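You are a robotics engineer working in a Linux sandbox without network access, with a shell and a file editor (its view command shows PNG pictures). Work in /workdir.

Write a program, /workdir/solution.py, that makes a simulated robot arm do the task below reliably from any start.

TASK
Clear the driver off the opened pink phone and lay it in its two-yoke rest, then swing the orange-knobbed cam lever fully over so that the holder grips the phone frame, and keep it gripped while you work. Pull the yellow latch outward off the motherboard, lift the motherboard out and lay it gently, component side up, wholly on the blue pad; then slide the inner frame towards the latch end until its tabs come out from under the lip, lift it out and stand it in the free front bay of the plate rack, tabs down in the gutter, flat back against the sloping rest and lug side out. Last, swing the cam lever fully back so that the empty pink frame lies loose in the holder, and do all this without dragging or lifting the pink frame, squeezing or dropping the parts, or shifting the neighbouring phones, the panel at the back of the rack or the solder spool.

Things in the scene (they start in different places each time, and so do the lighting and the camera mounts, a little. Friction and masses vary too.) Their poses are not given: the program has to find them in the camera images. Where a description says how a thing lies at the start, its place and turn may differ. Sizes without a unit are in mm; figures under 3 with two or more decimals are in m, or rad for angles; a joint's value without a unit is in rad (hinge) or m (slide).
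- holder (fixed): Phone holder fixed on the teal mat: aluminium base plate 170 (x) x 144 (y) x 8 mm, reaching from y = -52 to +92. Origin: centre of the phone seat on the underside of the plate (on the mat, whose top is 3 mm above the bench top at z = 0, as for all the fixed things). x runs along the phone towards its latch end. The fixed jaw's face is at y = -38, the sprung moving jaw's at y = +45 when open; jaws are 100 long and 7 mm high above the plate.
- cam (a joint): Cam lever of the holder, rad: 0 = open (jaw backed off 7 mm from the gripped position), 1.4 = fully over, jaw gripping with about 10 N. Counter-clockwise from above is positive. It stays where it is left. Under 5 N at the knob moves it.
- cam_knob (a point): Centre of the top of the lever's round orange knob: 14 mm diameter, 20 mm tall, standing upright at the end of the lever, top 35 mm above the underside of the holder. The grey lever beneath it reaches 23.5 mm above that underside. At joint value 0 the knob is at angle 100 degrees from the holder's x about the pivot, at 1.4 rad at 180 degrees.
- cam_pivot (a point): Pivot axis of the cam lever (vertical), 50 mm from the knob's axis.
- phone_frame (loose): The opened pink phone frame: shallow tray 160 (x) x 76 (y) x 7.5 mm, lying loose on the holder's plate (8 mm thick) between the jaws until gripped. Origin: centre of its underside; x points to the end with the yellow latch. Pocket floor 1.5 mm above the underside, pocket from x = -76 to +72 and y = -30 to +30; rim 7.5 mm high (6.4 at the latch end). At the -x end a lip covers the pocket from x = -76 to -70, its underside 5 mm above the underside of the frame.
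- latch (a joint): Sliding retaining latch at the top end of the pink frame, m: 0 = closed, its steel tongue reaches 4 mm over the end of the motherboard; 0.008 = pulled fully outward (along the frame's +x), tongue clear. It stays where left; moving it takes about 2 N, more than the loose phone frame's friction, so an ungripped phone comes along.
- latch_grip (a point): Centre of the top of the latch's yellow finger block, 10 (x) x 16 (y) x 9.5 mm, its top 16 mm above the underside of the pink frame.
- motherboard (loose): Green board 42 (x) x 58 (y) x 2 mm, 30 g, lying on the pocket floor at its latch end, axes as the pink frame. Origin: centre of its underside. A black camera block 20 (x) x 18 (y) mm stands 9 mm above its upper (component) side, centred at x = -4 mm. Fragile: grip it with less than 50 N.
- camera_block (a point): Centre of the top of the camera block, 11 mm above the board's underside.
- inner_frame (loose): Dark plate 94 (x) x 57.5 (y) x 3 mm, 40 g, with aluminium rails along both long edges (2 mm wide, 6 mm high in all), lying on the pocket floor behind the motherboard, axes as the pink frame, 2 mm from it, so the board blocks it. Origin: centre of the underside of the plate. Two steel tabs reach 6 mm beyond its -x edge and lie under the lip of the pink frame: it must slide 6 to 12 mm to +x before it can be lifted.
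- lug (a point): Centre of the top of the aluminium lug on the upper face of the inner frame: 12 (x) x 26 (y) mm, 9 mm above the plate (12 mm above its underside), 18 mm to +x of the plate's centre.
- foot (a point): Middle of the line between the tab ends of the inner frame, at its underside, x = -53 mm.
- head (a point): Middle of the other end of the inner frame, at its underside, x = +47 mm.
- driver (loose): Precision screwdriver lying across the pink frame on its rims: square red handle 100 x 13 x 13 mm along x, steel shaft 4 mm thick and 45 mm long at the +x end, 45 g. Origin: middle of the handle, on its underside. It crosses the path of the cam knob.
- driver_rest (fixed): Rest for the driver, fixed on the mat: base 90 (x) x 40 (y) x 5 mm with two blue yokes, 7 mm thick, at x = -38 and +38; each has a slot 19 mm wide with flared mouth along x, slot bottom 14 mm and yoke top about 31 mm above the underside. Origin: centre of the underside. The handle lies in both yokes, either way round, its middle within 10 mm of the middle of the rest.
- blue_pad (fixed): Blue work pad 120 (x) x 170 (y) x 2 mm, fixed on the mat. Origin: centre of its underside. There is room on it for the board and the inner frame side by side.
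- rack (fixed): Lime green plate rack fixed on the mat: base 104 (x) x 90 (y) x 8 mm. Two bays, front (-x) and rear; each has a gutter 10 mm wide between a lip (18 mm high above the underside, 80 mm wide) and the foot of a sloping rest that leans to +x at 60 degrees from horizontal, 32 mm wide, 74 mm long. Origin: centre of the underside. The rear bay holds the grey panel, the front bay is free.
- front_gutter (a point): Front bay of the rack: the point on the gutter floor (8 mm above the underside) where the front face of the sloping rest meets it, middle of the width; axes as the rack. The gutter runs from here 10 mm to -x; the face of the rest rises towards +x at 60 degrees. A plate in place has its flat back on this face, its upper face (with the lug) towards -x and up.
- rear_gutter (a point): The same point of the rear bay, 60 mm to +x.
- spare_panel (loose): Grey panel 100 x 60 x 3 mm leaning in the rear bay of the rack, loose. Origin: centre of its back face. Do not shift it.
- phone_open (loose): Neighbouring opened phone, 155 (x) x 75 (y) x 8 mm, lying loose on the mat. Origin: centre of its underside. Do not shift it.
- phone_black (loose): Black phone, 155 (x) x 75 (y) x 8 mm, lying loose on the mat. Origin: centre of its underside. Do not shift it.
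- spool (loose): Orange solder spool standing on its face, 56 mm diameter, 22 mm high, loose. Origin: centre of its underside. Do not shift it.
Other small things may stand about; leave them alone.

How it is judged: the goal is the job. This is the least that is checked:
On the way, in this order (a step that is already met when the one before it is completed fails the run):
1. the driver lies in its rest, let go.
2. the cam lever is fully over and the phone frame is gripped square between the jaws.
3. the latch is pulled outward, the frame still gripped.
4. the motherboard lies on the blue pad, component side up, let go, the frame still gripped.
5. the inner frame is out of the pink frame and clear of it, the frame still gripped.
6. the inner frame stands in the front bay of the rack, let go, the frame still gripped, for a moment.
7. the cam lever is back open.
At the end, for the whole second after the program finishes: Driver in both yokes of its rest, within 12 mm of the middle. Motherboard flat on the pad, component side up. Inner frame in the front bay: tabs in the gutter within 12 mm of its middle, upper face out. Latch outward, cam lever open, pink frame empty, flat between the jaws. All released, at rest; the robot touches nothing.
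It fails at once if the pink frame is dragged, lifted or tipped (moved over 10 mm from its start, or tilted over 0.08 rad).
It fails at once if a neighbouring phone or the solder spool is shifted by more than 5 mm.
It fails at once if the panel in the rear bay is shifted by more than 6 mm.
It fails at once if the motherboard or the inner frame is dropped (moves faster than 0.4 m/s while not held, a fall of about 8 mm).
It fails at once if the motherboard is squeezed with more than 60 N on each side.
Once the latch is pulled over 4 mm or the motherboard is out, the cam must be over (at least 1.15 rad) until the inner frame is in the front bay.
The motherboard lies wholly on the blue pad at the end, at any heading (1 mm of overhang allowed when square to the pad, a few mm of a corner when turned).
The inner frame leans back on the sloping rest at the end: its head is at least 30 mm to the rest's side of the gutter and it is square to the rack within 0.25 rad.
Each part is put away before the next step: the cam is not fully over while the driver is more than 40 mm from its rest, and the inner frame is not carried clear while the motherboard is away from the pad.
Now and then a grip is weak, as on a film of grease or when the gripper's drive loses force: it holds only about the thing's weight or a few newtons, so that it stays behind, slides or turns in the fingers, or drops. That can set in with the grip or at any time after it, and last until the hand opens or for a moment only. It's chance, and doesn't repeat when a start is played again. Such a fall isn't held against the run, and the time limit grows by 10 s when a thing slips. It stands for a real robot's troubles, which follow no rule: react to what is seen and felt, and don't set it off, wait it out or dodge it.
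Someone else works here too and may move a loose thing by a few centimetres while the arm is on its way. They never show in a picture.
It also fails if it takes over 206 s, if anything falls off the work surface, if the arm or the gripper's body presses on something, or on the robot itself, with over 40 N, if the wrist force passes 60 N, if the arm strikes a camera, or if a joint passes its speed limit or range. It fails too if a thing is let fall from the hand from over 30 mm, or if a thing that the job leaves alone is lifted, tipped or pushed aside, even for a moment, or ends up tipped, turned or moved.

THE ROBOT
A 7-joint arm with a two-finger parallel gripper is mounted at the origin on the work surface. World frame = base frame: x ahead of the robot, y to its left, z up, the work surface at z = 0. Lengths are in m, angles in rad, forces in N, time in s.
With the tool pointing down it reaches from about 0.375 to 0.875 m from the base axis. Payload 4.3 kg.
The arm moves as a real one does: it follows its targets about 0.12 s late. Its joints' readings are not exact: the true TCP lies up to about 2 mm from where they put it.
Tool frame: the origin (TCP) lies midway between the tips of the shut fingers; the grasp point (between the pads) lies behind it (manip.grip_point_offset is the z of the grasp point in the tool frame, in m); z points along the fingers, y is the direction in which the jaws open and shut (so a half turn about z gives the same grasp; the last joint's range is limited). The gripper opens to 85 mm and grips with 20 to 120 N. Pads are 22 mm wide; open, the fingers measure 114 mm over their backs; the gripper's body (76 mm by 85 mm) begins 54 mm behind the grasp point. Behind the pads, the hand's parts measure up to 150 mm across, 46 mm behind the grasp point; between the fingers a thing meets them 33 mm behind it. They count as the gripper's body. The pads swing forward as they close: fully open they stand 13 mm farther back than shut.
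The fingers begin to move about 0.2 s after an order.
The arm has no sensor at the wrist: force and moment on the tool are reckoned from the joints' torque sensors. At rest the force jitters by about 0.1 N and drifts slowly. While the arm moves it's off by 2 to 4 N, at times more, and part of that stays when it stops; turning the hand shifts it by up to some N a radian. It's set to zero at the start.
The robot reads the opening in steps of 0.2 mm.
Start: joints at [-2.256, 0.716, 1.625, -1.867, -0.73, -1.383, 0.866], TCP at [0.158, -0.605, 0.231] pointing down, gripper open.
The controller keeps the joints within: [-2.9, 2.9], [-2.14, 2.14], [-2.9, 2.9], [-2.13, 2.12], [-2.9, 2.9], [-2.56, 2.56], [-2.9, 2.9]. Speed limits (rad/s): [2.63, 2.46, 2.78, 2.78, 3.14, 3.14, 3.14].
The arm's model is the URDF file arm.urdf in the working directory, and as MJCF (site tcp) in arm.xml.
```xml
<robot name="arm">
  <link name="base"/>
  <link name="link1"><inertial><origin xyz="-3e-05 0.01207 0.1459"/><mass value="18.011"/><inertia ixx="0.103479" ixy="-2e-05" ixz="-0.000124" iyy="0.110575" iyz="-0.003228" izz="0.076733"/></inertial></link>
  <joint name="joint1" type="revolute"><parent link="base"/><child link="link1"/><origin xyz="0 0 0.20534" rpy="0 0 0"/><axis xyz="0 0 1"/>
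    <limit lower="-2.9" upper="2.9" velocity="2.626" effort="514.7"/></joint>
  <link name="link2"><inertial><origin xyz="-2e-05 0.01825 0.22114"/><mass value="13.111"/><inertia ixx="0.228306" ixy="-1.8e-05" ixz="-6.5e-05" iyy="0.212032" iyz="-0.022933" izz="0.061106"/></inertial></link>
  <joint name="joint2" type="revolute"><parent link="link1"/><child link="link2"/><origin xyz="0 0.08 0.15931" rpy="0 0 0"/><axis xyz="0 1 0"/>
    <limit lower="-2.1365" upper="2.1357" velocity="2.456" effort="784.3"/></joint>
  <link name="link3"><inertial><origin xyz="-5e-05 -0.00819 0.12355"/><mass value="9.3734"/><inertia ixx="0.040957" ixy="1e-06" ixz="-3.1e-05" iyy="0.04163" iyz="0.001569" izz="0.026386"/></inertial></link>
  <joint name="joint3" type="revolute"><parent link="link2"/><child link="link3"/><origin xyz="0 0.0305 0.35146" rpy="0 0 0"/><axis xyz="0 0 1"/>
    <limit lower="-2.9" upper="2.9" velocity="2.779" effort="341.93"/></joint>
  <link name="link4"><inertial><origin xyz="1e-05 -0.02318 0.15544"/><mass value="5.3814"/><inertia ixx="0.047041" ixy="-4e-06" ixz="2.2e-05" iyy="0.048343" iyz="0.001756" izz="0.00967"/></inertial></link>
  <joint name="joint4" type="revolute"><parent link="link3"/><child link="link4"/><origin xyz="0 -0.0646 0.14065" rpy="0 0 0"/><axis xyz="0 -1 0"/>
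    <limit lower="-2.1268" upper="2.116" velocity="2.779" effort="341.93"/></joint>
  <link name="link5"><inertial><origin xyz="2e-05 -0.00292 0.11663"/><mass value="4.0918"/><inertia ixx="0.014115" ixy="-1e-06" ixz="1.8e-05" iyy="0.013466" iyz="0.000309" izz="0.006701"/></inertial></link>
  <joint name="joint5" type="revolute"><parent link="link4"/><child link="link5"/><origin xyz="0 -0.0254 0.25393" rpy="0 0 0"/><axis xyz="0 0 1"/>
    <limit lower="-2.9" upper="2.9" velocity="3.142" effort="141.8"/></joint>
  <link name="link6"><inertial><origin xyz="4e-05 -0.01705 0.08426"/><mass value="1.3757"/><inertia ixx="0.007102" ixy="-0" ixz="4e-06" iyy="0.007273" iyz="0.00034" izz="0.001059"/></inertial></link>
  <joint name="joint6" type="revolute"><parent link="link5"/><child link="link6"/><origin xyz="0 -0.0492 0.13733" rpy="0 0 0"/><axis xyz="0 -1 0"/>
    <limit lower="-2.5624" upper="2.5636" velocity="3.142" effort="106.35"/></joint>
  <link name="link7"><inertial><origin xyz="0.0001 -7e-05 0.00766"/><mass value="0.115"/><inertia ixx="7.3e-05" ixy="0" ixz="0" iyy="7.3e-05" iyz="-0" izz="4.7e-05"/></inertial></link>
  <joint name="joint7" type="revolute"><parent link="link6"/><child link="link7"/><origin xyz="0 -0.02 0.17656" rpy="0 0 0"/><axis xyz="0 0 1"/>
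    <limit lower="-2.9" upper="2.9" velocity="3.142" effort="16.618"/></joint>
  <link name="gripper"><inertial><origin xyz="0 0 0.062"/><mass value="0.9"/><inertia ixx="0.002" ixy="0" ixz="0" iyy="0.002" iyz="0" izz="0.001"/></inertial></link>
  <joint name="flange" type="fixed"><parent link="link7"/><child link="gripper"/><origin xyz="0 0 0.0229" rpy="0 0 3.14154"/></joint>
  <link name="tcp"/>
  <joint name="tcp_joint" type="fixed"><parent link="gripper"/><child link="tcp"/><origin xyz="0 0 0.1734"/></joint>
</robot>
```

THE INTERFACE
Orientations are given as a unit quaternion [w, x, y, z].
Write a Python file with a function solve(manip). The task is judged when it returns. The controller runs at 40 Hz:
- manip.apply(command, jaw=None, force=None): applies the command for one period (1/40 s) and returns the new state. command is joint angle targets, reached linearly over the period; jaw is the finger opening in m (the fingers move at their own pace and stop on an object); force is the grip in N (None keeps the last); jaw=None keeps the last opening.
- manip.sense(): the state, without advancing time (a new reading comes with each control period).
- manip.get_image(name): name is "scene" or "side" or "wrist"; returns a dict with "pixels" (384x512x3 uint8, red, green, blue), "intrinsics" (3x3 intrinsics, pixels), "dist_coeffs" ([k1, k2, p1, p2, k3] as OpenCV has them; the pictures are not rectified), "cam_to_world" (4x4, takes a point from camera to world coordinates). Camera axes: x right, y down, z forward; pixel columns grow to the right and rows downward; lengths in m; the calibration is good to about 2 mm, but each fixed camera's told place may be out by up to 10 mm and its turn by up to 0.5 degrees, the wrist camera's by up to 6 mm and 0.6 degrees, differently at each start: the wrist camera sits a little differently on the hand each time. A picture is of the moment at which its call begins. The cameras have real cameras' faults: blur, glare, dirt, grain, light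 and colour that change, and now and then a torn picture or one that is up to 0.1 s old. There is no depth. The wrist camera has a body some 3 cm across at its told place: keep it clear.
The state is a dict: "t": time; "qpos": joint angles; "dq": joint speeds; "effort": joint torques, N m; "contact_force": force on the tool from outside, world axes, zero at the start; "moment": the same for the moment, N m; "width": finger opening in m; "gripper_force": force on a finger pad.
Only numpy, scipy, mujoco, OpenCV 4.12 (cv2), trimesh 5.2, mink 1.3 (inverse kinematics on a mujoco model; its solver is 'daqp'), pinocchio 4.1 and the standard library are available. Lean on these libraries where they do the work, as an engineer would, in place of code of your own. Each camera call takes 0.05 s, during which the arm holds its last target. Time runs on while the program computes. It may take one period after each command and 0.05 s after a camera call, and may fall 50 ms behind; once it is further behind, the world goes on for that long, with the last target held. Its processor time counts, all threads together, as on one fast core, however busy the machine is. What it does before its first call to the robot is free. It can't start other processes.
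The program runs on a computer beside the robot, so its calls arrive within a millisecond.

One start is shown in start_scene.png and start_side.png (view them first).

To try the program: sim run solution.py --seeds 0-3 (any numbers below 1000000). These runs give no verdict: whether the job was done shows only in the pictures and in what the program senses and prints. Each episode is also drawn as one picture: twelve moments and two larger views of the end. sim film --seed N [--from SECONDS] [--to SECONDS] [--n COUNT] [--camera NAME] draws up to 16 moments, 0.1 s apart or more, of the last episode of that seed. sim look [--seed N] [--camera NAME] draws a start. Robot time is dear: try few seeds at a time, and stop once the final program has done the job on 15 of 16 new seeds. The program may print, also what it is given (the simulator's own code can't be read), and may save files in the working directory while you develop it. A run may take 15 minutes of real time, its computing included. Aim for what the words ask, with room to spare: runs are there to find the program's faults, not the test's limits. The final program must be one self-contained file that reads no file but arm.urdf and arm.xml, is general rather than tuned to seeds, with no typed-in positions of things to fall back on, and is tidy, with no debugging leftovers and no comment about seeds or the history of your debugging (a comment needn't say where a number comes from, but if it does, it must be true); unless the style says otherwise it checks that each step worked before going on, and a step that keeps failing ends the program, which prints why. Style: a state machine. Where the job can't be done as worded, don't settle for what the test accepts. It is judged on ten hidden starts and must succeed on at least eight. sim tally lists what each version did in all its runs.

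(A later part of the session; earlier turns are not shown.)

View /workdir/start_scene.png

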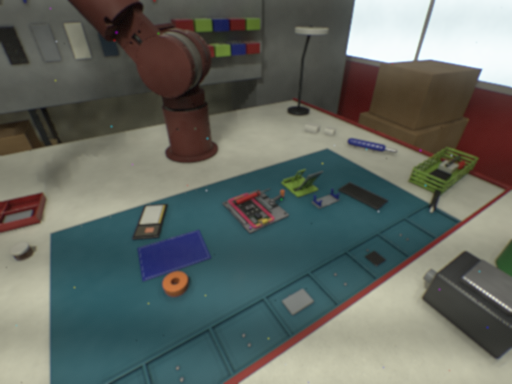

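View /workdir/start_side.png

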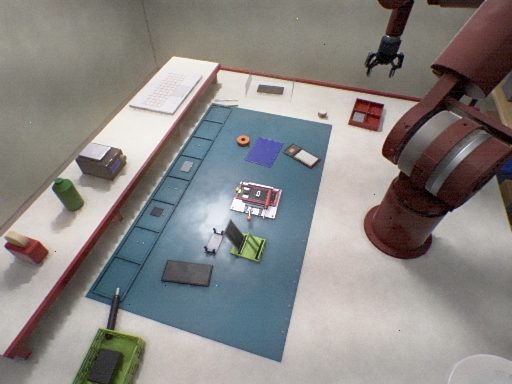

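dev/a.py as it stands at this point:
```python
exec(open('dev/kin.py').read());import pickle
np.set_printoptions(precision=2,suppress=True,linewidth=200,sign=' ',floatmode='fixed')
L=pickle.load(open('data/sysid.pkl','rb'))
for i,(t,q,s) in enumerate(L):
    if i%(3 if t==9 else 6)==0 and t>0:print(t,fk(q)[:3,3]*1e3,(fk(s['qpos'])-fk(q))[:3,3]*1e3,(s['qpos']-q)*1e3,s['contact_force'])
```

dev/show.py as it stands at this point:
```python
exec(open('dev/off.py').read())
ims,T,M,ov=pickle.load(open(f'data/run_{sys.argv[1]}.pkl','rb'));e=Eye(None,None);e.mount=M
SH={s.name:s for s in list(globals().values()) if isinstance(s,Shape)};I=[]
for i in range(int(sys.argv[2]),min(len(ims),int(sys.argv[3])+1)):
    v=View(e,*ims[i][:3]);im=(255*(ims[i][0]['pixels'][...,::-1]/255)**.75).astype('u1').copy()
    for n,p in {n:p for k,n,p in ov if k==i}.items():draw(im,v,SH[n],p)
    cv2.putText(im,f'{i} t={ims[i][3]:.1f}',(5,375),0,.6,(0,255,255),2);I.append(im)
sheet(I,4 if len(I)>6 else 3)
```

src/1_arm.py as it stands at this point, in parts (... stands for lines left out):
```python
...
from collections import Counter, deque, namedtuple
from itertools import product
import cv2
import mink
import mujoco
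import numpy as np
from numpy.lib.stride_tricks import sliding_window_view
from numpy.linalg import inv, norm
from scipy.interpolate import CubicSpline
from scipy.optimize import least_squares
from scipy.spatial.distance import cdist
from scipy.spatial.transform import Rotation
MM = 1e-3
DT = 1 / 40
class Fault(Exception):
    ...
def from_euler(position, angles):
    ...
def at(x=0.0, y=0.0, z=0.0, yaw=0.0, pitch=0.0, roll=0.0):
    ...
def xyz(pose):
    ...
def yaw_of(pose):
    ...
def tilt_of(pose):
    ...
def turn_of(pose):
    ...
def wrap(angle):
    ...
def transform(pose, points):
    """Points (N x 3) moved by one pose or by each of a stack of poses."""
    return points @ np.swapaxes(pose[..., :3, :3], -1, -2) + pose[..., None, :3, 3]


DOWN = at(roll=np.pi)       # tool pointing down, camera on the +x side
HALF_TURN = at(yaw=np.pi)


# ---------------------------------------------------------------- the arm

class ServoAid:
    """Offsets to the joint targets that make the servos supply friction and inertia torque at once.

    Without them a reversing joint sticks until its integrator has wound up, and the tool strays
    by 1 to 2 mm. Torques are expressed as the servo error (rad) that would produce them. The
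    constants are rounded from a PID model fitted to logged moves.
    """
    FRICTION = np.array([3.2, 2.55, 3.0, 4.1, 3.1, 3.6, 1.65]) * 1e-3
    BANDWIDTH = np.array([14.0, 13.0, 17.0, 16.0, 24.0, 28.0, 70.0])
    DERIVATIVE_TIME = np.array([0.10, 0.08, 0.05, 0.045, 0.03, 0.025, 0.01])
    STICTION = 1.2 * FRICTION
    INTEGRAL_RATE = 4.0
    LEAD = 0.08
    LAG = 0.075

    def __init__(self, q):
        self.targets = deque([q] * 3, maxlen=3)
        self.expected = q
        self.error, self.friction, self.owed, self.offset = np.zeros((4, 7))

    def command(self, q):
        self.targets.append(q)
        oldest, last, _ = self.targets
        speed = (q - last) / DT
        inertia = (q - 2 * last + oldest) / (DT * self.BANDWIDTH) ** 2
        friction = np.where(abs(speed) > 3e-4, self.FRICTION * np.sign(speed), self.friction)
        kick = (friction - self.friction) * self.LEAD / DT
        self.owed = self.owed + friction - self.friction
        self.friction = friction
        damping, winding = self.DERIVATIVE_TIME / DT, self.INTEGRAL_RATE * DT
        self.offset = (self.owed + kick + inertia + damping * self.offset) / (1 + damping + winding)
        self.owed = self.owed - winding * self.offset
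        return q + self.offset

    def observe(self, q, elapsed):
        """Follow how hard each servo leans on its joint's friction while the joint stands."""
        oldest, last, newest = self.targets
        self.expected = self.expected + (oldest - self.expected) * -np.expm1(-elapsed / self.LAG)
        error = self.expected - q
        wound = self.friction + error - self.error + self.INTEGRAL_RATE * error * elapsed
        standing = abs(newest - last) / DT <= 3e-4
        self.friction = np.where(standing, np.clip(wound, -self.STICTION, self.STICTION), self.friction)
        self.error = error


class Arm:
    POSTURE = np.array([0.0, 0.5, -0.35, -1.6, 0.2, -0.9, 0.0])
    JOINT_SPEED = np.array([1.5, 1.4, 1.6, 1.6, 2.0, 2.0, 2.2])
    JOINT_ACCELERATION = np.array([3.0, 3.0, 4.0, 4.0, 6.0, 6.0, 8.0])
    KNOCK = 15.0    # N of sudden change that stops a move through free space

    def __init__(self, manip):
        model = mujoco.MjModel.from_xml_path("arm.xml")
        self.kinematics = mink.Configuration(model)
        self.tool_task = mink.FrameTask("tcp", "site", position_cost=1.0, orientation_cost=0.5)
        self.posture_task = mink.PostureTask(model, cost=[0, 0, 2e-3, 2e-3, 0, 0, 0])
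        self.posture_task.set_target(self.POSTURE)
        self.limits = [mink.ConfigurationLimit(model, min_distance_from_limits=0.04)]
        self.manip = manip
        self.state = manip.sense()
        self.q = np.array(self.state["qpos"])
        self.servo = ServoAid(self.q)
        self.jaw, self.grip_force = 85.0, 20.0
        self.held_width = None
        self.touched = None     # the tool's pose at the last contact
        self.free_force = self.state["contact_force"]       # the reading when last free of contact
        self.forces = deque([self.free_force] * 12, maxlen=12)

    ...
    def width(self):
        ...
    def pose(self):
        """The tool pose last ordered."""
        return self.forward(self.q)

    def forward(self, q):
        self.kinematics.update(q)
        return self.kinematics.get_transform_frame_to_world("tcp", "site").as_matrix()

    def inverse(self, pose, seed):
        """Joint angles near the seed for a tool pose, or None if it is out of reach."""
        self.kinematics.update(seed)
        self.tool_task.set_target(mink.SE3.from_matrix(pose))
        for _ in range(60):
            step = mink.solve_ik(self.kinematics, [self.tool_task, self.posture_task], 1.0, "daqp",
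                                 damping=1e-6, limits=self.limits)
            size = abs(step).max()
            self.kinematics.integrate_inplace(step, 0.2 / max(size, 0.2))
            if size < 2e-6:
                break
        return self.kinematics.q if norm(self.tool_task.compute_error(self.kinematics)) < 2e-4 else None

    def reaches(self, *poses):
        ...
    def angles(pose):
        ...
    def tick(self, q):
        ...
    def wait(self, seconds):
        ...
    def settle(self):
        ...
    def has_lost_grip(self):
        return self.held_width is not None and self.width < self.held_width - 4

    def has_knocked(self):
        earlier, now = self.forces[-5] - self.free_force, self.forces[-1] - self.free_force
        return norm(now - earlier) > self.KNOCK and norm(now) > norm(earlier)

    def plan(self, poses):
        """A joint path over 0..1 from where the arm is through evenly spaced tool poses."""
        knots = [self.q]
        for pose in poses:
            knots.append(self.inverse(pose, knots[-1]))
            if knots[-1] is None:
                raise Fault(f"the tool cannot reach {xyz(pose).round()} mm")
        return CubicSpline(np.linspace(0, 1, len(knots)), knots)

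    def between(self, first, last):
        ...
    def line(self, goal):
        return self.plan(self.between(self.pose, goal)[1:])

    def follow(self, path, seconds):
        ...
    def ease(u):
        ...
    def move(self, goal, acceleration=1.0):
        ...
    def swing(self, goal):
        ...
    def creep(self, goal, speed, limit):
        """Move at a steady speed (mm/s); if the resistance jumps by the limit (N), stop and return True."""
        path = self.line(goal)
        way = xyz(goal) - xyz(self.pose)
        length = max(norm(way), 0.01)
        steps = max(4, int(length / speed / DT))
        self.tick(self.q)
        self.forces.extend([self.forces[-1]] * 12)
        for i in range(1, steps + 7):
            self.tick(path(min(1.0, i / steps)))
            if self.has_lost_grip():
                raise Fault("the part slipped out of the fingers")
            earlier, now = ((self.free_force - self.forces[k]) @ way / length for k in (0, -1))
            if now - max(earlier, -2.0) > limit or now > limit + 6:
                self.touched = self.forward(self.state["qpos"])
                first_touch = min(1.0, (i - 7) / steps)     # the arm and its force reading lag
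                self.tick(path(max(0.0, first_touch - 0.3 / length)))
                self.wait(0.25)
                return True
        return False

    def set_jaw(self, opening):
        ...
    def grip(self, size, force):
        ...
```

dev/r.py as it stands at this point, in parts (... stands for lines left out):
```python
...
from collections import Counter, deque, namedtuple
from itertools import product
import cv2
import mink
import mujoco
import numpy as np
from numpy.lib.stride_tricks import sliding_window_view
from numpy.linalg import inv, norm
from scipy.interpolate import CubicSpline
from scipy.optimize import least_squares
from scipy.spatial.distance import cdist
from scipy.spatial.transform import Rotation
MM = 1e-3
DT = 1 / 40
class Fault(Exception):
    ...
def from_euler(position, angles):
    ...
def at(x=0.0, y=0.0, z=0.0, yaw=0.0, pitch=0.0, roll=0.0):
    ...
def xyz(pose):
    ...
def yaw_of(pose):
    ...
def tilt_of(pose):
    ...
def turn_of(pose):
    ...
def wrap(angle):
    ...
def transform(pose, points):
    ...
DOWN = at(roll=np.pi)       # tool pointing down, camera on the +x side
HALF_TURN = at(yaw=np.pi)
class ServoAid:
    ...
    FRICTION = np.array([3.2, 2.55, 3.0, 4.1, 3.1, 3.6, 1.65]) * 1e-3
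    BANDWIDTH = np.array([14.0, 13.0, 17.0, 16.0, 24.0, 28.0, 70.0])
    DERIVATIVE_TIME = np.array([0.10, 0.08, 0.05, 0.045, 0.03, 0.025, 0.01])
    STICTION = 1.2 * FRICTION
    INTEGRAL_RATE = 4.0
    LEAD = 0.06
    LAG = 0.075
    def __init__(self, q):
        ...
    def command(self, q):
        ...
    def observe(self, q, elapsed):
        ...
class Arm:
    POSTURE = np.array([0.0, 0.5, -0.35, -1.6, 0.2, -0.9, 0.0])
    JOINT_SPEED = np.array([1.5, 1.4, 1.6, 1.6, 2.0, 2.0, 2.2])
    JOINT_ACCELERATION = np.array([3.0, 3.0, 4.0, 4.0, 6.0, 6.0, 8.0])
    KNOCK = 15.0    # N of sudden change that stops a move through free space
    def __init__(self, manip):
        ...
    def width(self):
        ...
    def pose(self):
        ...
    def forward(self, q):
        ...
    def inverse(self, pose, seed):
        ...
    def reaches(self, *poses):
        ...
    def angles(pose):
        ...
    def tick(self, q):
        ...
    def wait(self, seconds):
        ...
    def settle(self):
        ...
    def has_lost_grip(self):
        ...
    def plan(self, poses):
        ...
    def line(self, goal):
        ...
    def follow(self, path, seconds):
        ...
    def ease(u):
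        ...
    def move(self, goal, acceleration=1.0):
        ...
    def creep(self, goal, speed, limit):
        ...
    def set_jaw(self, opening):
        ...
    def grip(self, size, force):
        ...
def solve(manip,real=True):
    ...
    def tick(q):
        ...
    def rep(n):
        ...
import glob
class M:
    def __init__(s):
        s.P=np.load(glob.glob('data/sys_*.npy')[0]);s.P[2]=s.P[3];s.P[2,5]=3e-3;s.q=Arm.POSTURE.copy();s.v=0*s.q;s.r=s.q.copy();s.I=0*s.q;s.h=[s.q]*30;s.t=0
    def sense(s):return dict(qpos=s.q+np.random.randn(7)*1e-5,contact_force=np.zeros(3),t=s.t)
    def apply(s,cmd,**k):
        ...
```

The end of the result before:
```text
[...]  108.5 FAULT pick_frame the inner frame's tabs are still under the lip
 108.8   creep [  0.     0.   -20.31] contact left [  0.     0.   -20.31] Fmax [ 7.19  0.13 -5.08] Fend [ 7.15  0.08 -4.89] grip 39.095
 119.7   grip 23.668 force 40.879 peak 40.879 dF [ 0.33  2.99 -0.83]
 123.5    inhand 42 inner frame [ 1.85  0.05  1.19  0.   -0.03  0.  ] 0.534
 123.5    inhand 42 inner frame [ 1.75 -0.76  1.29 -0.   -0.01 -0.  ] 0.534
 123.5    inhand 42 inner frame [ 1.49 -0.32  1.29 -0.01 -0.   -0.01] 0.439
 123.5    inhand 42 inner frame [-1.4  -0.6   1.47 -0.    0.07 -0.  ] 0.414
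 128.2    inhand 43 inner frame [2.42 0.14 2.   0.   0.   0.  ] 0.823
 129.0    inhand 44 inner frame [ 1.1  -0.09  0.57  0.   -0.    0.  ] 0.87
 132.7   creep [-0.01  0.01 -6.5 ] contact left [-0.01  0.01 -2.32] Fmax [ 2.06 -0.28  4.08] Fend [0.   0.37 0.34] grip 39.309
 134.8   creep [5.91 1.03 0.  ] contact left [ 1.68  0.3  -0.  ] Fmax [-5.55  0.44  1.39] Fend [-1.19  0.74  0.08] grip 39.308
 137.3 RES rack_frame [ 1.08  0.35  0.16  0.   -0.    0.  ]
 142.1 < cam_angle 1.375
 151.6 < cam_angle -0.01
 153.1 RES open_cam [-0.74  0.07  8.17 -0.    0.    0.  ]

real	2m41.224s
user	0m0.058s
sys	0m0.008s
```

```bash
cd /workdir; cat > dev/tk.py <<'E'
import sys,pickle
exec(open('dev/kin.py').read())
np.set_printoptions(precision=2,suppress=True,linewidth=200,sign=' ',floatmode='fixed')
T=pickle.load(open(f'data/run_{sys.argv[1]}.pkl','rb'))[1];T=T[(T[:,0]>float(sys.argv[2]))&(T[:,0]<float(sys.argv[3]))]
print(T[0,6:])
for r in T[::int(sys.argv[4])]:print(r[:3],r[3:6]-T[0,3:6],(fk(r[6:13])-fk(T[0,6:13]))[:3,3]*1e3,(r[6:13]-T[0,6:13])*1e3)
E
python dev/tk.py 30 82.4 84.0 1; python dev/tk.py 0 56.4 58 3; python dev/tk.py 1 14.3 16.2 2; python dev/tk.py 1 46.3 48 3
```

```text
[ 0.09  1.30 -0.02 -0.70  0.02 -1.73  0.00]
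[ 82.42  34.92   0.00] [ 0.00  0.00  0.00] [ 0.00  0.00  0.00] [ 0.00  0.00  0.00  0.00  0.00  0.00  0.00]
[ 82.44  34.92   0.00] [ 0.07 -0.21  0.29] [-0.03  0.01 -0.14] [ 0.01  0.19  0.02 -0.01 -0.01  0.12  0.01]
[ 82.47  34.92   0.00] [ 0.03 -0.14  0.40] [-0.04  0.02 -0.24] [-0.01  0.30  0.06  0.00 -0.00  0.19  0.03]
[ 82.49  34.92   0.00] [ 0.19 -0.01  0.41] [-0.05  0.04 -0.29] [ 0.00  0.36  0.08 -0.01  0.00  0.25  0.02]
[ 82.52  34.92   0.00] [ 0.12 -0.05  0.44] [-0.07  0.04 -0.33] [ 0.02  0.42  0.07 -0.02  0.00  0.27  0.03]
[ 82.54  34.92   0.00] [ 0.02 -0.07  0.29] [-0.05  0.04 -0.33] [ 0.00  0.41  0.09 -0.00  0.00  0.30  0.02]
[ 82.57  34.92   0.00] [ 0.04 -0.07  0.45] [-0.05  0.04 -0.33] [ 0.01  0.41  0.08 -0.01 -0.00  0.32  0.03]
[ 82.59  34.92   0.00] [ 0.01 -0.01  0.22] [-0.04  0.03 -0.34] [ 0.00  0.42  0.08 -0.00 -0.01  0.33  0.03]
[ 82.62  34.92   0.00] [ 0.06  0.03  0.30] [-0.04  0.03 -0.35] [-0.01  0.42  0.09 -0.01 -0.01  0.35  0.03]
[ 82.64  34.92   0.00] [ 0.10  0.03  0.17] [-0.03  0.04 -0.35] [ 0.01  0.42  0.09 -0.01 -0.00  0.37  0.03]
[ 82.67  34.92   0.00] [-0.05  0.04  0.32] [-0.02  0.03 -0.34] [-0.01  0.41  0.08  0.00 -0.01  0.38  0.02]
[ 82.69  32.59   0.00] [-0.04  0.08  0.13] [-0.02  0.03 -0.35] [-0.00  0.42  0.08  0.00  0.00  0.39  0.03]
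[ 82.72  29.10   0.00] [ 0.06 -0.01  0.21] [-0.03  0.05 -0.35] [ 0.01  0.42  0.08  0.00  0.00  0.37  0.03]
[ 82.74  25.41   7.01] [ 1.33  0.47  3.63] [-0.03  0.05 -0.34] [ 0.01  0.41  0.09  0.01  0.00  0.35  0.03]
[ 82.77  23.86  38.70] [  0.76   0.48  10.21] [ 0.00  0.03 -0.24] [ 0.00  0.30  0.07  0.04 -0.01  0.27  0.02]
[ 82.79  23.86  38.97] [  3.17   0.67  14.03] [-0.02  0.03 -0.29] [ 0.01  0.37  0.07  0.05 -0.02  0.27  0.02]
[ 82.82  23.86  38.77] [  2.13   0.48  12.63] [-0.01  0.02 -0.27] [-0.01  0.34  0.06  0.05 -0.02  0.27  0.03]
[ 82.84  23.86  38.84] [  2.48   0.40  13.20] [-0.02  0.02 -0.29] [-0.01  0.37  0.06  0.05 -0.02  0.28  0.03]
[ 82.87  23.86  38.82] [  2.28   0.53  13.02] [-0.02  0.03 -0.28] [ 0.02  0.35  0.06  0.03 -0.03  0.27  0.04]
[ 82.89  23.86  38.83] [  2.43   0.58  13.10] [-0.02  0.01 -0.28] [ 0.00  0.36  0.06  0.03 -0.03  0.27  0.02]
[ 82.92  23.86  38.83] [  2.43   0.49  13.09] [-0.01  0.03 -0.28] [ 0.01  0.36  0.06  0.06 -0.01  0.27  0.02]
[ 82.94  23.86  38.83] [  2.49   0.48  13.01] [-0.01  0.03 -0.27] [ 0.01  0.34  0.06  0.04 -0.01  0.28  0.03]
[ 82.97  23.86  38.83] [  2.41   0.49  13.13] [-0.03  0.03 -0.28] [ 0.01  0.36  0.07  0.03 -0.02  0.26  0.05]
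[ 82.99  23.86  38.83] [  2.37   0.56  13.07] [-0.03  0.02 -0.29] [-0.01  0.37  0.07  0.03 -0.01  0.26  0.01]
[ 83.02  23.86  38.83] [  2.45   0.52  13.09] [-0.02  0.02 -0.28] [ 0.01  0.35  0.05  0.02 -0.03  0.27  0.03]
[ 83.04  23.86  38.86] [  3.17   0.57  13.56] [-0.02  0.02 -0.28] [-0.00  0.33  0.07 -0.00 -0.02  0.29  0.01]
[ 83.07  23.86  39.16] [ 4.63 -0.50 16.60] [-0.17  0.02 -0.30] [ 0.04  0.31  0.04 -0.33 -0.03  0.29  0.02]
[ 83.09  23.86  39.77] [ 5.70 -1.70 22.87] [-0.56  0.09 -0.35] [ 0.25  0.24 -0.00 -1.14 -0.05  0.20  0.04]
[ 83.12  23.86  39.90] [ 5.47 -1.84 23.56] [-1.07  0.21 -0.37] [ 0.59  0.11 -0.08 -2.19 -0.06  0.01  0.03]
[ 83.14  23.86  40.07] [10.79 -3.20 22.90] [-1.55  0.32 -0.36] [ 0.94 -0.05 -0.22 -3.21 -0.07 -0.15  0.03]
[ 83.17  23.86  39.65] [11.35 -5.28 19.50] [-1.83  0.43 -0.33] [ 1.27 -0.26 -0.33 -3.97 -0.09 -0.12  0.03]
[ 83.19  23.86  39.42] [10.70 -5.71 17.42] [-1.96  0.54 -0.29] [ 1.50 -0.40 -0.38 -4.35 -0.08 -0.12  0.03]
[ 83.22  23.86  39.10] [ 9.70 -4.90 14.54] [-1.95  0.63 -0.27] [ 1.63 -0.46 -0.37 -4.39 -0.06 -0.09  0.04]
[ 83.24  23.86  39.19] [10.37 -4.22 15.57] [-1.96  0.62 -0.27] [ 1.62 -0.45 -0.38 -4.39 -0.06 -0.10  0.03]
[ 83.27  23.86  39.16] [ 9.98 -4.29 15.08] [-1.95  0.61 -0.27] [ 1.62 -0.45 -0.39 -4.38 -0.07 -0.09  0.03]
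[ 83.29  23.86  39.17] [10.15 -4.36 15.44] [-1.95  0.62 -0.27] [ 1.61 -0.45 -0.39 -4.37 -0.05 -0.09  0.03]
[ 83.32  23.86  39.17] [10.09 -4.15 15.25] [-1.94  0.60 -0.26] [ 1.59 -0.48 -0.39 -4.38 -0.07 -0.09  0.03]
[ 83.34  23.86  39.17] [ 9.97 -4.46 15.32] [-1.95  0.60 -0.26] [ 1.62 -0.46 -0.40 -4.38 -0.09 -0.10  0.02]
[ 83.37  23.86  39.17] [ 9.93 -4.28 15.34] [-1.94  0.63 -0.27] [ 1.63 -0.46 -0.37 -4.37 -0.07 -0.07  0.03]
[ 83.39  23.86  39.11] [ 9.14 -2.06 14.94] [-1.94  0.59 -0.26] [ 1.63 -0.46 -0.35 -4.37 -0.21 -0.09  0.04]
[ 83.42  23.86  39.32] [  6.61   3.03  18.20] [-1.91  0.51 -0.29] [ 1.66 -0.37 -0.01 -4.29 -0.95 -0.16  0.88]
[ 83.44  23.86  40.14] [  2.12   4.64  29.19] [-1.84  0.40 -0.40] [ 1.67 -0.10  0.70 -3.96 -2.22 -0.38  2.04]
[ 83.47  23.86  41.34] [-5.17  4.51 44.44] [-1.68  0.38 -0.55] [ 1.67  0.28  1.70 -3.32 -3.64 -0.66  2.38]
[ 83.49  23.86  42.29] [-7.50  4.21 52.48] [-1.64  0.37 -0.66] [ 1.56  0.76  2.78 -2.56 -4.96 -1.43  2.38]
[ 83.52  23.86  42.47] [-3.48  2.31 51.98] [-1.68  0.39 -0.65] [ 1.41  1.20  3.72 -1.69 -5.91 -2.58  2.39]
[ 83.54  23.86  42.65] [-1.21 -0.36 53.72] [-1.70  0.42 -0.67] [ 1.31  1.44  4.15 -1.26 -6.24 -3.12  2.39]
[ 83.57  23.86  42.25] [  0.15   2.55  48.25] [-1.73  0.40 -0.61] [ 1.37  1.31  3.99 -1.44 -6.20 -3.06  2.40]
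[ 83.59  23.86  41.90] [  1.41   7.06  43.93] [-1.76  0.34 -0.58] [ 1.38  1.14  3.66 -1.76 -5.92 -2.79  2.34]
[ 83.62  23.86  41.50] [-3.08  5.65 42.22] [-1.70  0.34 -0.56] [ 1.38  0.95  3.17 -2.02 -5.26 -2.30  1.87]
[ 83.64  23.86  41.15] [-5.59  2.65 39.01] [-1.67  0.38 -0.53] [ 1.35  0.75  2.68 -2.25 -4.45 -1.91  1.63]
[ 83.67  23.86  40.72] [-5.05  1.37 34.08] [-1.67  0.39 -0.48] [ 1.33  0.65  2.27 -2.35 -3.84 -1.77  1.63]
[ 83.69  23.86  40.38] [-4.46  2.80 30.83] [-1.65  0.36 -0.43] [ 1.34  0.58  1.97 -2.36 -3.52 -1.71  1.64]
[ 83.72  23.86  40.38] [-3.93  4.32 30.75] [-1.64  0.35 -0.43] [ 1.36  0.58  1.86 -2.36 -3.46 -1.65  1.64]
[ 83.74  23.86  40.35] [-4.02  4.18 30.55] [-1.64  0.35 -0.43] [ 1.38  0.60  1.85 -2.35 -3.46 -1.66  1.63]
[ 83.77  23.86  40.35] [-3.98  4.18 30.74] [-1.65  0.34 -0.43] [ 1.36  0.59  1.86 -2.36 -3.46 -1.67  1.64]
[ 83.79  23.86  40.35] [-3.99  4.31 30.68] [-1.65  0.34 -0.43] [ 1.37  0.60  1.84 -2.36 -3.45 -1.68  1.65]
[ 83.82  23.86  40.35] [-4.03  4.34 30.61] [-1.64  0.34 -0.43] [ 1.37  0.59  1.83 -2.36 -3.46 -1.65  1.63]
[ 83.84  23.86  40.35] [-4.04  4.23 30.57] [-1.64  0.34 -0.42] [ 1.37  0.58  1.84 -2.36 -3.47 -1.66  1.63]
[ 83.87  23.86  40.35] [-4.02  4.12 30.65] [-1.63  0.33 -0.44] [ 1.35  0.60  1.85 -2.35 -3.46 -1.63  1.62]
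[ 83.89  23.86  40.35] [-4.03  4.32 30.70] [-1.66  0.34 -0.43] [ 1.36  0.60  1.85 -2.36 -3.46 -1.68  1.63]
[ 83.97  23.86  40.35] [-4.07  4.20 30.60] [-1.64  0.34 -0.43] [ 1.35  0.59  1.85 -2.35 -3.47 -1.66  1.63]
[ 83.99  23.86  40.35] [-3.97  4.25 30.65] [-1.64  0.34 -0.44] [ 1.38  0.61  1.84 -2.35 -3.47 -1.66  1.62]
[ 0.06  1.01 -0.23 -1.28  0.25 -0.88 -0.03]
[ 56.41  27.94   0.00] [ 0.00  0.00  0.00] [ 0.00  0.00  0.00] [ 0.00  0.00  0.00  0.00  0.00  0.00  0.00]
[ 56.48  27.94   0.00] [ 0.01 -0.49  0.41] [-0.33 -0.03 -0.51] [-0.03  0.54 -0.01 -0.50  0.18  0.48 -0.11]
[ 56.56  27.94   0.00] [ 0.32 -0.15  0.92] [-0.61 -0.04 -0.75] [-0.05  0.70  0.01 -0.93  0.23  0.61 -0.15]
[ 56.63  27.94   0.00] [ 0.09 -0.03  0.89] [-0.59  0.19 -0.83] [-0.04  0.69  0.35 -0.99  0.24  0.68 -0.16]
[ 56.71  25.61   0.00] [ 0.07  0.13  1.06] [-0.53  0.39 -0.88] [-0.02  0.68  0.65 -0.98  0.23  0.74 -0.16]
[ 56.78  14.94  20.69] [-1.48 -4.60  8.46] [-0.55  0.34 -0.88] [-0.06  0.67  0.63 -1.00  0.22  0.72 -0.17]
[ 56.86  14.74  24.69] [-1.57 -5.03  7.52] [-0.52  0.34 -0.85] [-0.07  0.65  0.63 -0.98  0.21  0.74 -0.17]
[ 56.93  14.74  24.66] [-1.62 -5.14  7.28] [-0.53  0.34 -0.85] [-0.08  0.64  0.64 -0.98  0.21  0.73 -0.16]
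[ 57.01  14.74  24.67] [-1.63 -5.06  7.49] [-0.51  0.34 -0.85] [-0.08  0.65  0.64 -0.96  0.21  0.74 -0.17]
[ 57.08  14.74  24.66] [-1.61 -4.61  7.48] [-0.53  0.34 -0.86] [-0.08  0.65  0.64 -0.98  0.22  0.72 -0.17]
[ 57.16  14.74  24.71] [ 0.18 -0.10  7.79] [-0.54  0.04 -0.85] [-0.56  0.64  0.67 -0.94  0.25  0.74 -0.15]
[ 57.23  14.74  25.05] [-0.11  0.55 11.45] [-0.54  0.01 -0.92] [-0.96  0.64  1.04 -0.95  0.24  0.73 -0.18]
[ 57.31  14.74  25.37] [-0.97 -1.38 14.81] [-0.54  0.04 -0.97] [-1.19  0.62  1.33 -0.96  0.22  0.74 -0.18]
[ 57.38  14.74  26.08] [  0.80   0.65  22.25] [-0.56  0.02 -1.10] [-1.35  0.79  1.47 -0.91  0.24  0.76 -0.14]
[ 57.46  14.74  26.55] [-2.07  0.23 27.46] [-0.52  0.02 -1.17] [-1.47  0.93  1.60 -0.74  0.21  0.71 -0.17]
[ 57.53  14.74  26.47] [-2.35 -1.08 26.80] [-0.17 -0.01 -1.17] [-1.70  1.16  1.79 -0.07  0.20  0.70 -0.16]
[ 57.61  14.74  26.60] [-2.71 -2.33 27.51] [ 0.29 -0.09 -1.18] [-2.06  1.49  2.02  0.87  0.20  0.70 -0.17]
[ 57.68  14.74  26.71] [-3.07 -3.30 29.24] [ 0.84 -0.16 -1.21] [-2.48  1.88  2.35  1.96  0.19  0.69 -0.09]
[ 57.76  14.74  26.75] [-2.75 -3.81 29.52] [ 1.41 -0.25 -1.23] [-2.91  2.29  2.65  3.08  0.19  0.70  0.53]
[ 57.83  14.74  26.74] [-2.71 -1.80 29.34] [ 1.98 -0.41 -1.22] [-3.32  2.67  3.03  4.21 -0.26  0.70  0.94]
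[ 57.91  14.74  26.81] [-2.82 -3.04 29.77] [ 2.60 -0.50 -1.22] [-3.71  3.06  3.58  5.39 -0.96  0.69  1.35]
[ 57.98  14.74  26.79] [-2.40 -2.60 29.26] [ 2.94 -0.54 -1.23] [-4.08  3.45  4.08  6.55 -1.61 -0.02  1.78]
[ 0.31  0.91 -0.36 -1.63  0.46 -0.69 -0.51]
[ 14.31   0.00   0.00] [ 0.00  0.00  0.00] [ 0.00  0.00  0.00] [ 0.00  0.00  0.00  0.00  0.00  0.00  0.00]
[ 14.36   0.00   0.00] [-0.25 -0.09 -0.06] [ 0.01  0.03 -0.07] [ 0.01  0.11  0.01  0.01  0.13  0.10 -0.12]
[ 14.41   0.00   0.00] [-0.29 -0.02 -0.16] [ 0.01  0.03 -0.16] [ 0.01  0.27  0.00 -0.00  0.34  0.27 -0.27]
[ 14.46   0.00   0.00] [-0.38 -0.04 -0.45] [ 0.04  0.04 -0.27] [-0.01  0.47  0.00  0.02  0.56  0.47 -0.43]
[ 14.51   0.00   0.00] [-0.25  0.02 -0.38] [ 0.00  0.04 -0.45] [ 0.00  0.77  0.01  0.01  0.76  0.68 -0.60]
[ 14.56   0.00   0.00] [-0.24  0.18 -0.28] [-0.03  0.03 -0.63] [-0.00  1.09 -0.00 -0.01  0.98  0.90 -0.80]
[ 14.61   0.00   0.00] [-0.08  0.21 -0.25] [-0.08  0.01 -0.86] [-0.00  1.50  0.00 -0.00  1.20  1.14 -1.01]
[ 14.66   0.00   0.00] [-0.24  0.25 -0.31] [-0.13  0.01 -1.09] [ 0.00  1.91  0.00  0.01  1.45  1.36 -1.21]
[ 14.71   0.00   0.00] [ 0.06  0.25 -0.08] [-0.16  0.02 -1.30] [ 0.01  2.27  0.01 -0.01  1.70  1.61 -1.40]
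[ 14.76   0.00   0.00] [-0.03  0.22 -0.18] [-0.19  0.01 -1.52] [ 0.02  2.66  0.00  0.01  1.96  1.85 -1.61]
[ 14.81   0.00   0.00] [ 0.03  0.02 -0.17] [-0.23  0.03 -1.71] [ 0.01  2.99  0.04 -0.00  2.21  2.07 -1.82]
[ 14.86   0.00   0.00] [-0.01  0.31 -0.14] [-0.23  0.01 -1.88] [-0.01  3.30  0.01  0.00  2.46  2.32 -2.02]
[ 14.91   0.00   0.00] [-0.37  0.50  0.01] [-0.25  0.01 -2.06] [ 0.01  3.61 -0.00 -0.01  2.73  2.56 -2.22]
[ 14.96   0.00   0.00] [-0.31  0.38  0.03] [-0.25  0.01 -2.23] [ 0.00  3.90  0.00  0.01  2.97  2.81 -2.42]
[ 15.01   0.00   0.00] [-0.22 -0.02 -0.03] [-0.26 -0.00 -2.38] [ 0.01  4.18 -0.05 -0.00  3.22  3.04 -2.64]
[ 15.06   0.00   0.00] [-0.25  0.16 -0.18] [-0.27 -0.19 -2.49] [ 0.00  4.49 -0.33 -0.00  3.48  3.28 -2.85]
[ 15.11   0.00   0.00] [-0.40 -0.76  0.39] [-0.27 -0.47 -2.59] [-0.12  4.80 -0.69  0.00  3.73  3.51 -3.04]
[ 15.16   0.00   0.00] [-0.56 -0.52  0.27] [-0.42 -0.83 -2.75] [-0.36  5.12 -0.98 -0.21  3.96  3.79 -3.27]
[ 15.21   0.00   0.00] [-0.33 -0.64 -0.07] [-0.75 -1.09 -2.98] [-0.56  5.42 -1.17 -0.67  4.26  4.00 -3.46]
[ 15.26   0.00   0.00] [-0.01 -0.37 -0.66] [-1.11 -1.27 -3.25] [-0.70  5.73 -1.21 -1.19  4.50  4.26 -3.66]
[ 15.31   0.00   0.00] [-0.39 -0.25 -0.64] [-1.38 -1.32 -3.51] [-0.76  6.06 -1.20 -1.54  4.75  4.47 -3.85]
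[ 15.36   0.00   0.00] [-0.05 -0.54 -0.39] [-1.51 -1.34 -3.72] [-0.75  6.38 -1.20 -1.70  5.01  4.71 -4.08]
[ 15.41   0.00   0.00] [-0.08 -0.45 -0.43] [-1.53 -1.35 -3.90] [-0.75  6.69 -1.22 -1.71  5.28  4.96 -4.28]
[ 15.46   0.00   0.00] [ 0.09 -0.77 -0.23] [-1.54 -1.33 -4.09] [-0.74  7.01 -1.20 -1.71  5.53  5.22 -4.49]
[ 15.51   0.00   0.00] [ 0.08 -0.73 -0.37] [-1.55 -1.34 -4.26] [-0.73  7.32 -1.23 -1.72  5.78  5.47 -4.70]
[ 15.56   0.00   0.00] [-0.06 -0.89 -0.56] [-1.57 -1.33 -4.45] [-0.74  7.64 -1.20 -1.71  6.03  5.70 -4.90]
[ 15.61   0.00   0.00] [-0.15 -0.85 -0.66] [-1.58 -1.31 -4.61] [-0.72  7.93 -1.20 -1.72  6.30  5.95 -5.12]
[ 15.66   0.00   0.00] [-0.28 -0.92 -0.67] [-1.58 -1.32 -4.78] [-0.75  8.22 -1.20 -1.70  6.55  6.17 -5.33]
[ 15.71   0.00   0.00] [-0.48 -0.87 -0.61] [-1.61 -1.31 -4.96] [-0.74  8.54 -1.20 -1.72  6.82  6.43 -5.53]
[ 15.76   0.00   1.51] [-0.53 -0.22  2.22] [-1.64 -1.31 -5.15] [-0.74  8.86 -1.20 -1.72  7.07  6.66 -5.73]
[ 15.81   0.00  10.99] [-1.63  0.88 21.26] [-1.61 -1.32 -5.21] [-0.74  9.00 -1.25 -1.66  7.22  6.72 -5.94]
[ 15.86   0.00   8.79] [ 12.44   9.53  16.97] [-1.75 -1.44 -5.18] [-0.68  8.88 -1.43 -2.03  7.30  6.93 -5.93]
[15.91 -0.00  7.63] [ 13.57   6.24  14.15] [-2.65 -1.86 -5.18] [-0.71  8.48 -1.83 -3.60  7.26  7.01 -5.94]
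[15.96 -0.00  7.39] [ 12.81   5.72  14.19] [-3.51 -2.23 -5.19] [-0.70  8.14 -2.22 -5.01  7.25  6.98 -5.94]
[16.01 -0.00  7.64] [ 12.12   5.97  14.73] [-3.70 -2.33 -5.19] [-0.70  8.07 -2.35 -5.34  7.28  6.99 -5.93]
[16.06 -0.00  7.52] [ 12.21   5.94  14.44] [-3.71 -2.33 -5.19] [-0.71  8.07 -2.34 -5.34  7.28  6.96 -5.92]
[16.11 -0.00  7.54] [ 12.13   5.84  14.60] [-3.71 -2.34 -5.19] [-0.72  8.07 -2.34 -5.34  7.27  6.96 -5.95]
[16.16 -0.00  7.54] [ 12.17   5.98  14.49] [-3.73 -2.33 -5.20] [-0.72  8.08 -2.33 -5.36  7.28  6.96 -5.92]
[ 0.37  0.83 -0.44 -1.85  0.60 -0.59 -0.58]
[ 46.33  17.07   1.44] [ 0.00  0.00  0.00] [ 0.00  0.00  0.00] [ 0.00  0.00  0.00  0.00  0.00  0.00  0.00]
[ 46.40  17.07   1.34] [ 2.10 -0.60 -0.90] [-0.00 -1.50  0.01] [ -3.18  -0.01   0.00   0.02  -0.03   0.01 -29.59]
[ 46.48  17.07   1.36] [ 1.95  0.20 -1.06] [-0.03 -2.64  0.00] [ -5.59   0.01  -0.01   0.01  -0.02   0.02 -51.75]
[ 46.55  17.07   1.37] [ 2.41 -0.85 -2.03] [-0.03 -3.40  0.01] [ -7.23  -0.01   0.01   0.02  -0.01   0.02 -67.01]
[ 46.62  17.07   1.37] [ 1.38 -1.08 -1.90] [-0.06 -3.87  0.00] [ -8.22  -0.00   0.00   0.00  -0.03   0.01 -76.37]
[ 46.70  17.07   1.37] [ 1.62 -0.62 -1.77] [-0.05 -4.09  0.01] [ -8.67  -0.01  -0.01   0.01  -0.03   0.01 -81.19]
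[ 46.77  17.07   1.36] [ 2.10 -0.37 -1.76] [-0.06 -4.17 -0.00] [ -8.86   0.00   0.00   0.00  -0.02   0.02 -83.28]
[ 46.85  17.07   1.38] [ 2.00 -0.37 -1.63] [-0.05 -4.31  0.00] [ -9.16  -0.00   0.00   0.03  -0.02   0.03 -87.08]
[ 46.92  17.07   1.40] [ 2.10  0.18 -1.60] [-0.07 -4.60 -0.00] [ -9.78   0.01   0.01   0.02  -0.04   0.02 -92.45]
[ 47.00  17.07   1.43] [ 1.78 -0.13 -1.76] [-0.12 -5.11  0.03] [-10.48   0.00  -0.00  -0.00  -0.82   0.02 -98.60]
[ 47.08  17.07   1.46] [ 1.57  0.30 -2.21] [-0.17 -5.67  0.07] [ -11.17    0.02   -0.01    0.02   -1.95   -0.00 -105.05]
[ 47.15  17.07   1.54] [ 0.82  0.31 -3.59] [-0.11 -6.29  0.19] [ -11.87    0.00   -0.36    0.12   -2.42   -0.00 -111.58]
[ 47.23  17.07   2.06] [-4.85 -0.25 -5.45] [ 0.24 -6.83  0.36] [ -12.53    0.01   -0.76    0.68   -2.69   -0.08 -118.27]
[ 47.30  17.07   2.12] [-5.69 -0.28 -4.72] [ 0.58 -7.30  0.49] [ -13.20    0.03   -0.94    1.21   -3.13   -0.11 -124.85]
[ 47.38  17.07   2.15] [-6.28 -0.49 -4.51] [ 0.82 -7.66  0.56] [ -13.92    0.02   -0.95    1.58   -3.41   -0.11 -131.43]
[ 47.45  17.07   2.15] [-6.64 -0.54 -4.27] [ 0.93 -7.98  0.59] [ -14.60    0.03   -0.93    1.77   -3.52   -0.12 -138.04]
[ 47.52  17.07   2.15] [-6.13 -0.76 -4.82] [ 1.01 -8.32  0.61] [ -15.28    0.03   -0.93    1.91   -3.66   -0.12 -144.60]
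[ 47.60  17.07   4.60] [-6.65  3.84 -4.42] [ 1.10 -8.58  0.63] [ -15.92    0.02   -0.88    2.07   -3.71   -0.17 -151.21]
[ 47.67  17.07   6.37] [-6.98  7.53 -4.93] [ 1.15 -8.75  0.64] [ -16.31    0.04   -0.89    2.17   -3.67   -0.23 -156.15]
[ 47.75  17.07  11.97] [ -8.65  18.93 -14.34] [ 1.31 -9.27  1.20] [ -15.90   -0.57   -2.30    2.16   -3.61   -0.35 -148.38]
[ 47.83  17.07  12.12] [-12.89  18.46 -22.98] [ 1.51 -9.27  1.66] [ -15.43   -1.33   -3.03    2.10   -3.17   -0.42 -145.50]
[ 47.90  17.07  12.08] [-13.36  18.37 -23.22] [ 1.54 -9.27  1.68] [ -15.43   -1.38   -3.04    2.11   -3.15   -0.42 -144.44]
[ 47.98  17.07  12.06] [-13.31  18.45 -23.27] [ 1.53 -9.27  1.68] [ -15.43   -1.38   -3.04    2.10   -3.15   -0.42 -144.26]
```

```bash
cd /workdir; cp src/1_arm.py dev/arm_old.py; python - <<'E'
exec(open('dev/ed.py').read())
between(A,"    def __init__(self, q):","class Arm:",'''    def __init__(self, q):
        self.targets = deque([q] * 3, maxlen=3)
        self.expected = self.reading = q
        self.error, self.push, self.owed, self.offset, self.heading, self.since_start = np.zeros((6, 7))

    def command(self, q):
        self.targets.append(q)
        oldest, last, _ = self.targets
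        speed = (q - last) / DT
        inertia = (q - 2 * last + oldest) / (DT * self.BANDWIDTH) ** 2
        keeps_on = speed * self.heading > 0
        starts = ~keeps_on & (abs(speed) > self.SLOWEST)
        self.heading = np.sign(speed) * (keeps_on | starts)
        self.since_start = self.since_start * ~starts
        step = starts * (self.FRICTION * self.heading - self.push)
        self.push, self.owed = self.push + step, self.owed + step
        torque = self.owed + step * self.LEAD / DT + inertia
        damping, winding = self.DERIVATIVE_TIME / DT, self.INTEGRAL_RATE * DT
        self.offset = (torque + damping * self.offset) / (1 + damping + winding)
        self.owed = self.owed - winding * self.offset
        return q + self.offset

    def observe(self, q, elapsed):
        """Keep track of how hard each servo pushes against its joint's friction."""
        self.expected = self.expected + (self.targets[0] - self.expected) * -np.expm1(-elapsed / self.LAG)
        error, speed = self.expected - q, (q - self.reading) / elapsed
        wound = self.push + error - self.error + self.INTEGRAL_RATE * error * elapsed
        self.since_start = self.since_start + elapsed
        sliding = (abs(speed) > 0.004) & (self.since_start > 0.2)
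        self.push = np.where(sliding, self.FRICTION * np.sign(speed), np.clip(wound, -self.STICTION, self.STICTION))
        self.error, self.reading = error, q


''')
edit(A,("    LAG = 0.075\n","    LAG = 0.075\n    SLOWEST = 0.001     # rad/s; a slower joint is left to its servo\n"),
("        self.posture_task.set_target(self.POSTURE)\n","        self.posture_task.set_target(self.POSTURE)\n        self.swivel_task = mink.PostureTask(model, cost=[0, 0, 0.01, 0, 0, 0, 0])\n"),
("def inverse(self, pose, seed):","def inverse(self, pose, seed, keep_swivel=False):"),
("        for _ in range(60):\n            step = mink.solve_ik(self.kinematics, [self.tool_task, self.posture_task], 1.0, \"daqp\",\n                                 damping=1e-6, limits=self.limits)",
"        self.swivel_task.set_target(seed)\n        tasks = [self.tool_task, self.swivel_task if keep_swivel else self.posture_task]\n        for _ in range(60):\n            step = mink.solve_ik(self.kinematics, tasks, 1.0, \"daqp\", damping=1e-6, limits=self.limits)"),
("def plan(self, poses):","def plan(self, poses, keep_swivel=True):"),("self.inverse(pose, knots[-1])","self.inverse(pose, knots[-1], keep_swivel)"),
("        return self.plan(self.between(self.pose, goal)[1:])",'''        """A straight path. A short one leaves the elbow's swivel alone, so that fewer joints move."""
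        poses = self.between(self.pose, goal)[1:]
        return self.plan(poses, keep_swivel=len(poses) < 5)'''),
('''                self.tick(path(max(0.0, first_touch - 0.3 / length)))
                self.wait(0.25)''','''                for u in np.linspace(min(1.0, i / steps), max(0.0, first_touch - 0.3 / length), 4)[1:]:
                    self.tick(path(u))
                self.wait(0.25)'''))
E
cat > dev/t5.py <<'E'
import glob,sys
class M:
    def __init__(s):
        s.P=np.load(glob.glob('data/sys_*.npy')[0]);s.P[2]=s.P[3];s.P[2,5]=3e-3;s.P[:,5]*=rng.uniform(.92,1.08,7);s.q=Arm.POSTURE.copy();s.v=0*s.q;s.r=s.q.copy();s.I=0*s.q;s.h=[s.q]*30;s.t=0
    def sense(s):return dict(qpos=s.q+np.random.randn(7)*1e-5,contact_force=np.zeros(3),t=s.t)
    def apply(s,cmd,**k):
        d,tau,w,ze,ki,c,b,ff,z0,st=s.P.T;h=.005;c0=s.h[-1]
        for i in range(5):
            s.h.append(c0+(cmd-c0)*(i+1)/5);rv=(s.h[-9]-s.r)/(.075+h);s.r=s.r+rv*h;e=s.r-s.q;s.I=s.I+ki*e*h
            p=s.v+h*(w*w*(e+s.I)+2*ze*w*ff*rv);s.v=np.sign(p)*np.maximum(abs(p)-h*w*w*c*np.where(s.v==0,st,1),0)/(1+h*(2*ze*w+w*w*b));s.q=s.q+s.v*h
        s.t+=DT;return s.sense()
np.set_printoptions(precision=2,suppress=True,linewidth=200)
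exec(sys.argv[1]);rng=np.random.default_rng(0);R=[]
for k in range(20):
    a=Arm(M());log=[];t0=a.tick;row=[]
    def tick(q):t0(q);log.append(xyz(a.forward(a.state['qpos']))-xyz(a.forward(a.servo.expected)))
    a.tick=tick;a.move(at(rng.uniform(460,620),rng.uniform(-80,120),60,rng.uniform(-.25,.25),.55*(k%2))@DOWN);a.move(at(z=-21)@a.pose);a.settle();a.wait(.15)
    for d,v,w in [((0,0,-14),12,.5),((0,0,1),3.5,0),((9,rng.uniform(-2,2),0),7,.2),((0,0,12),12,.2),((0,0,-5),3.5,0),((0,0,.8),3.5,.1)]:
        log.clear();a.creep(at(*d)@a.pose,v,50);a.wait(w);row.append(abs(np.array(log)).max(0))
    R.append(row)
print(sys.argv[1]);print(np.c_[np.mean(R,0),np.max(R,0)])
E
cat dev/arm_old.py dev/t5.py > dev/r0.py; cat src/1_arm.py dev/t5.py > dev/r.py; python dev/r0.py "'old'" & for x in 0.001 0.003 0.0005; do python dev/r.py "ServoAid.SLOWEST=$x" & done; wait
```

```text
'old'
[[0.75 0.43 0.46 1.94 0.67 0.97]
 [1.02 0.4  0.4  4.83 1.39 1.29]
 [1.03 0.61 0.48 4.58 1.59 1.02]
 [0.32 0.34 0.18 0.47 0.54 0.28]
 [0.37 0.41 0.29 0.55 0.69 0.67]
 [0.42 0.39 0.25 0.96 0.6  0.44]]
ServoAid.SLOWEST=0.001
[[0.52 0.47 0.35 1.3  0.72 0.76]
 [0.37 0.36 0.23 0.6  0.69 0.43]
 [0.39 0.41 0.18 0.66 0.84 0.4 ]
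 [0.31 0.33 0.2  0.55 0.52 0.28]
 [0.4  0.44 0.22 0.74 0.8  0.44]
 [0.45 0.33 0.23 0.76 0.81 0.46]]
ServoAid.SLOWEST=0.003
[[0.6  0.45 0.37 1.42 0.8  0.72]
 [0.33 0.39 0.22 0.68 0.64 0.48]
 [0.31 0.61 0.16 0.66 1.25 0.36]
 [0.72 0.38 0.27 1.29 0.78 0.38]
 [0.78 0.61 0.29 1.16 1.03 0.59]
 [0.36 0.41 0.22 0.62 0.86 0.41]]
ServoAid.SLOWEST=0.0005
[[0.48 0.42 0.34 1.1  0.74 0.71]
 [0.36 0.3  0.2  0.66 0.67 0.46]
 [0.37 0.37 0.2  0.77 0.68 0.43]
 [0.31 0.33 0.2  0.5  0.52 0.26]
 [0.4  0.4  0.22 0.7  0.62 0.46]
 [0.42 0.36 0.22 0.68 0.57 0.46]]
```

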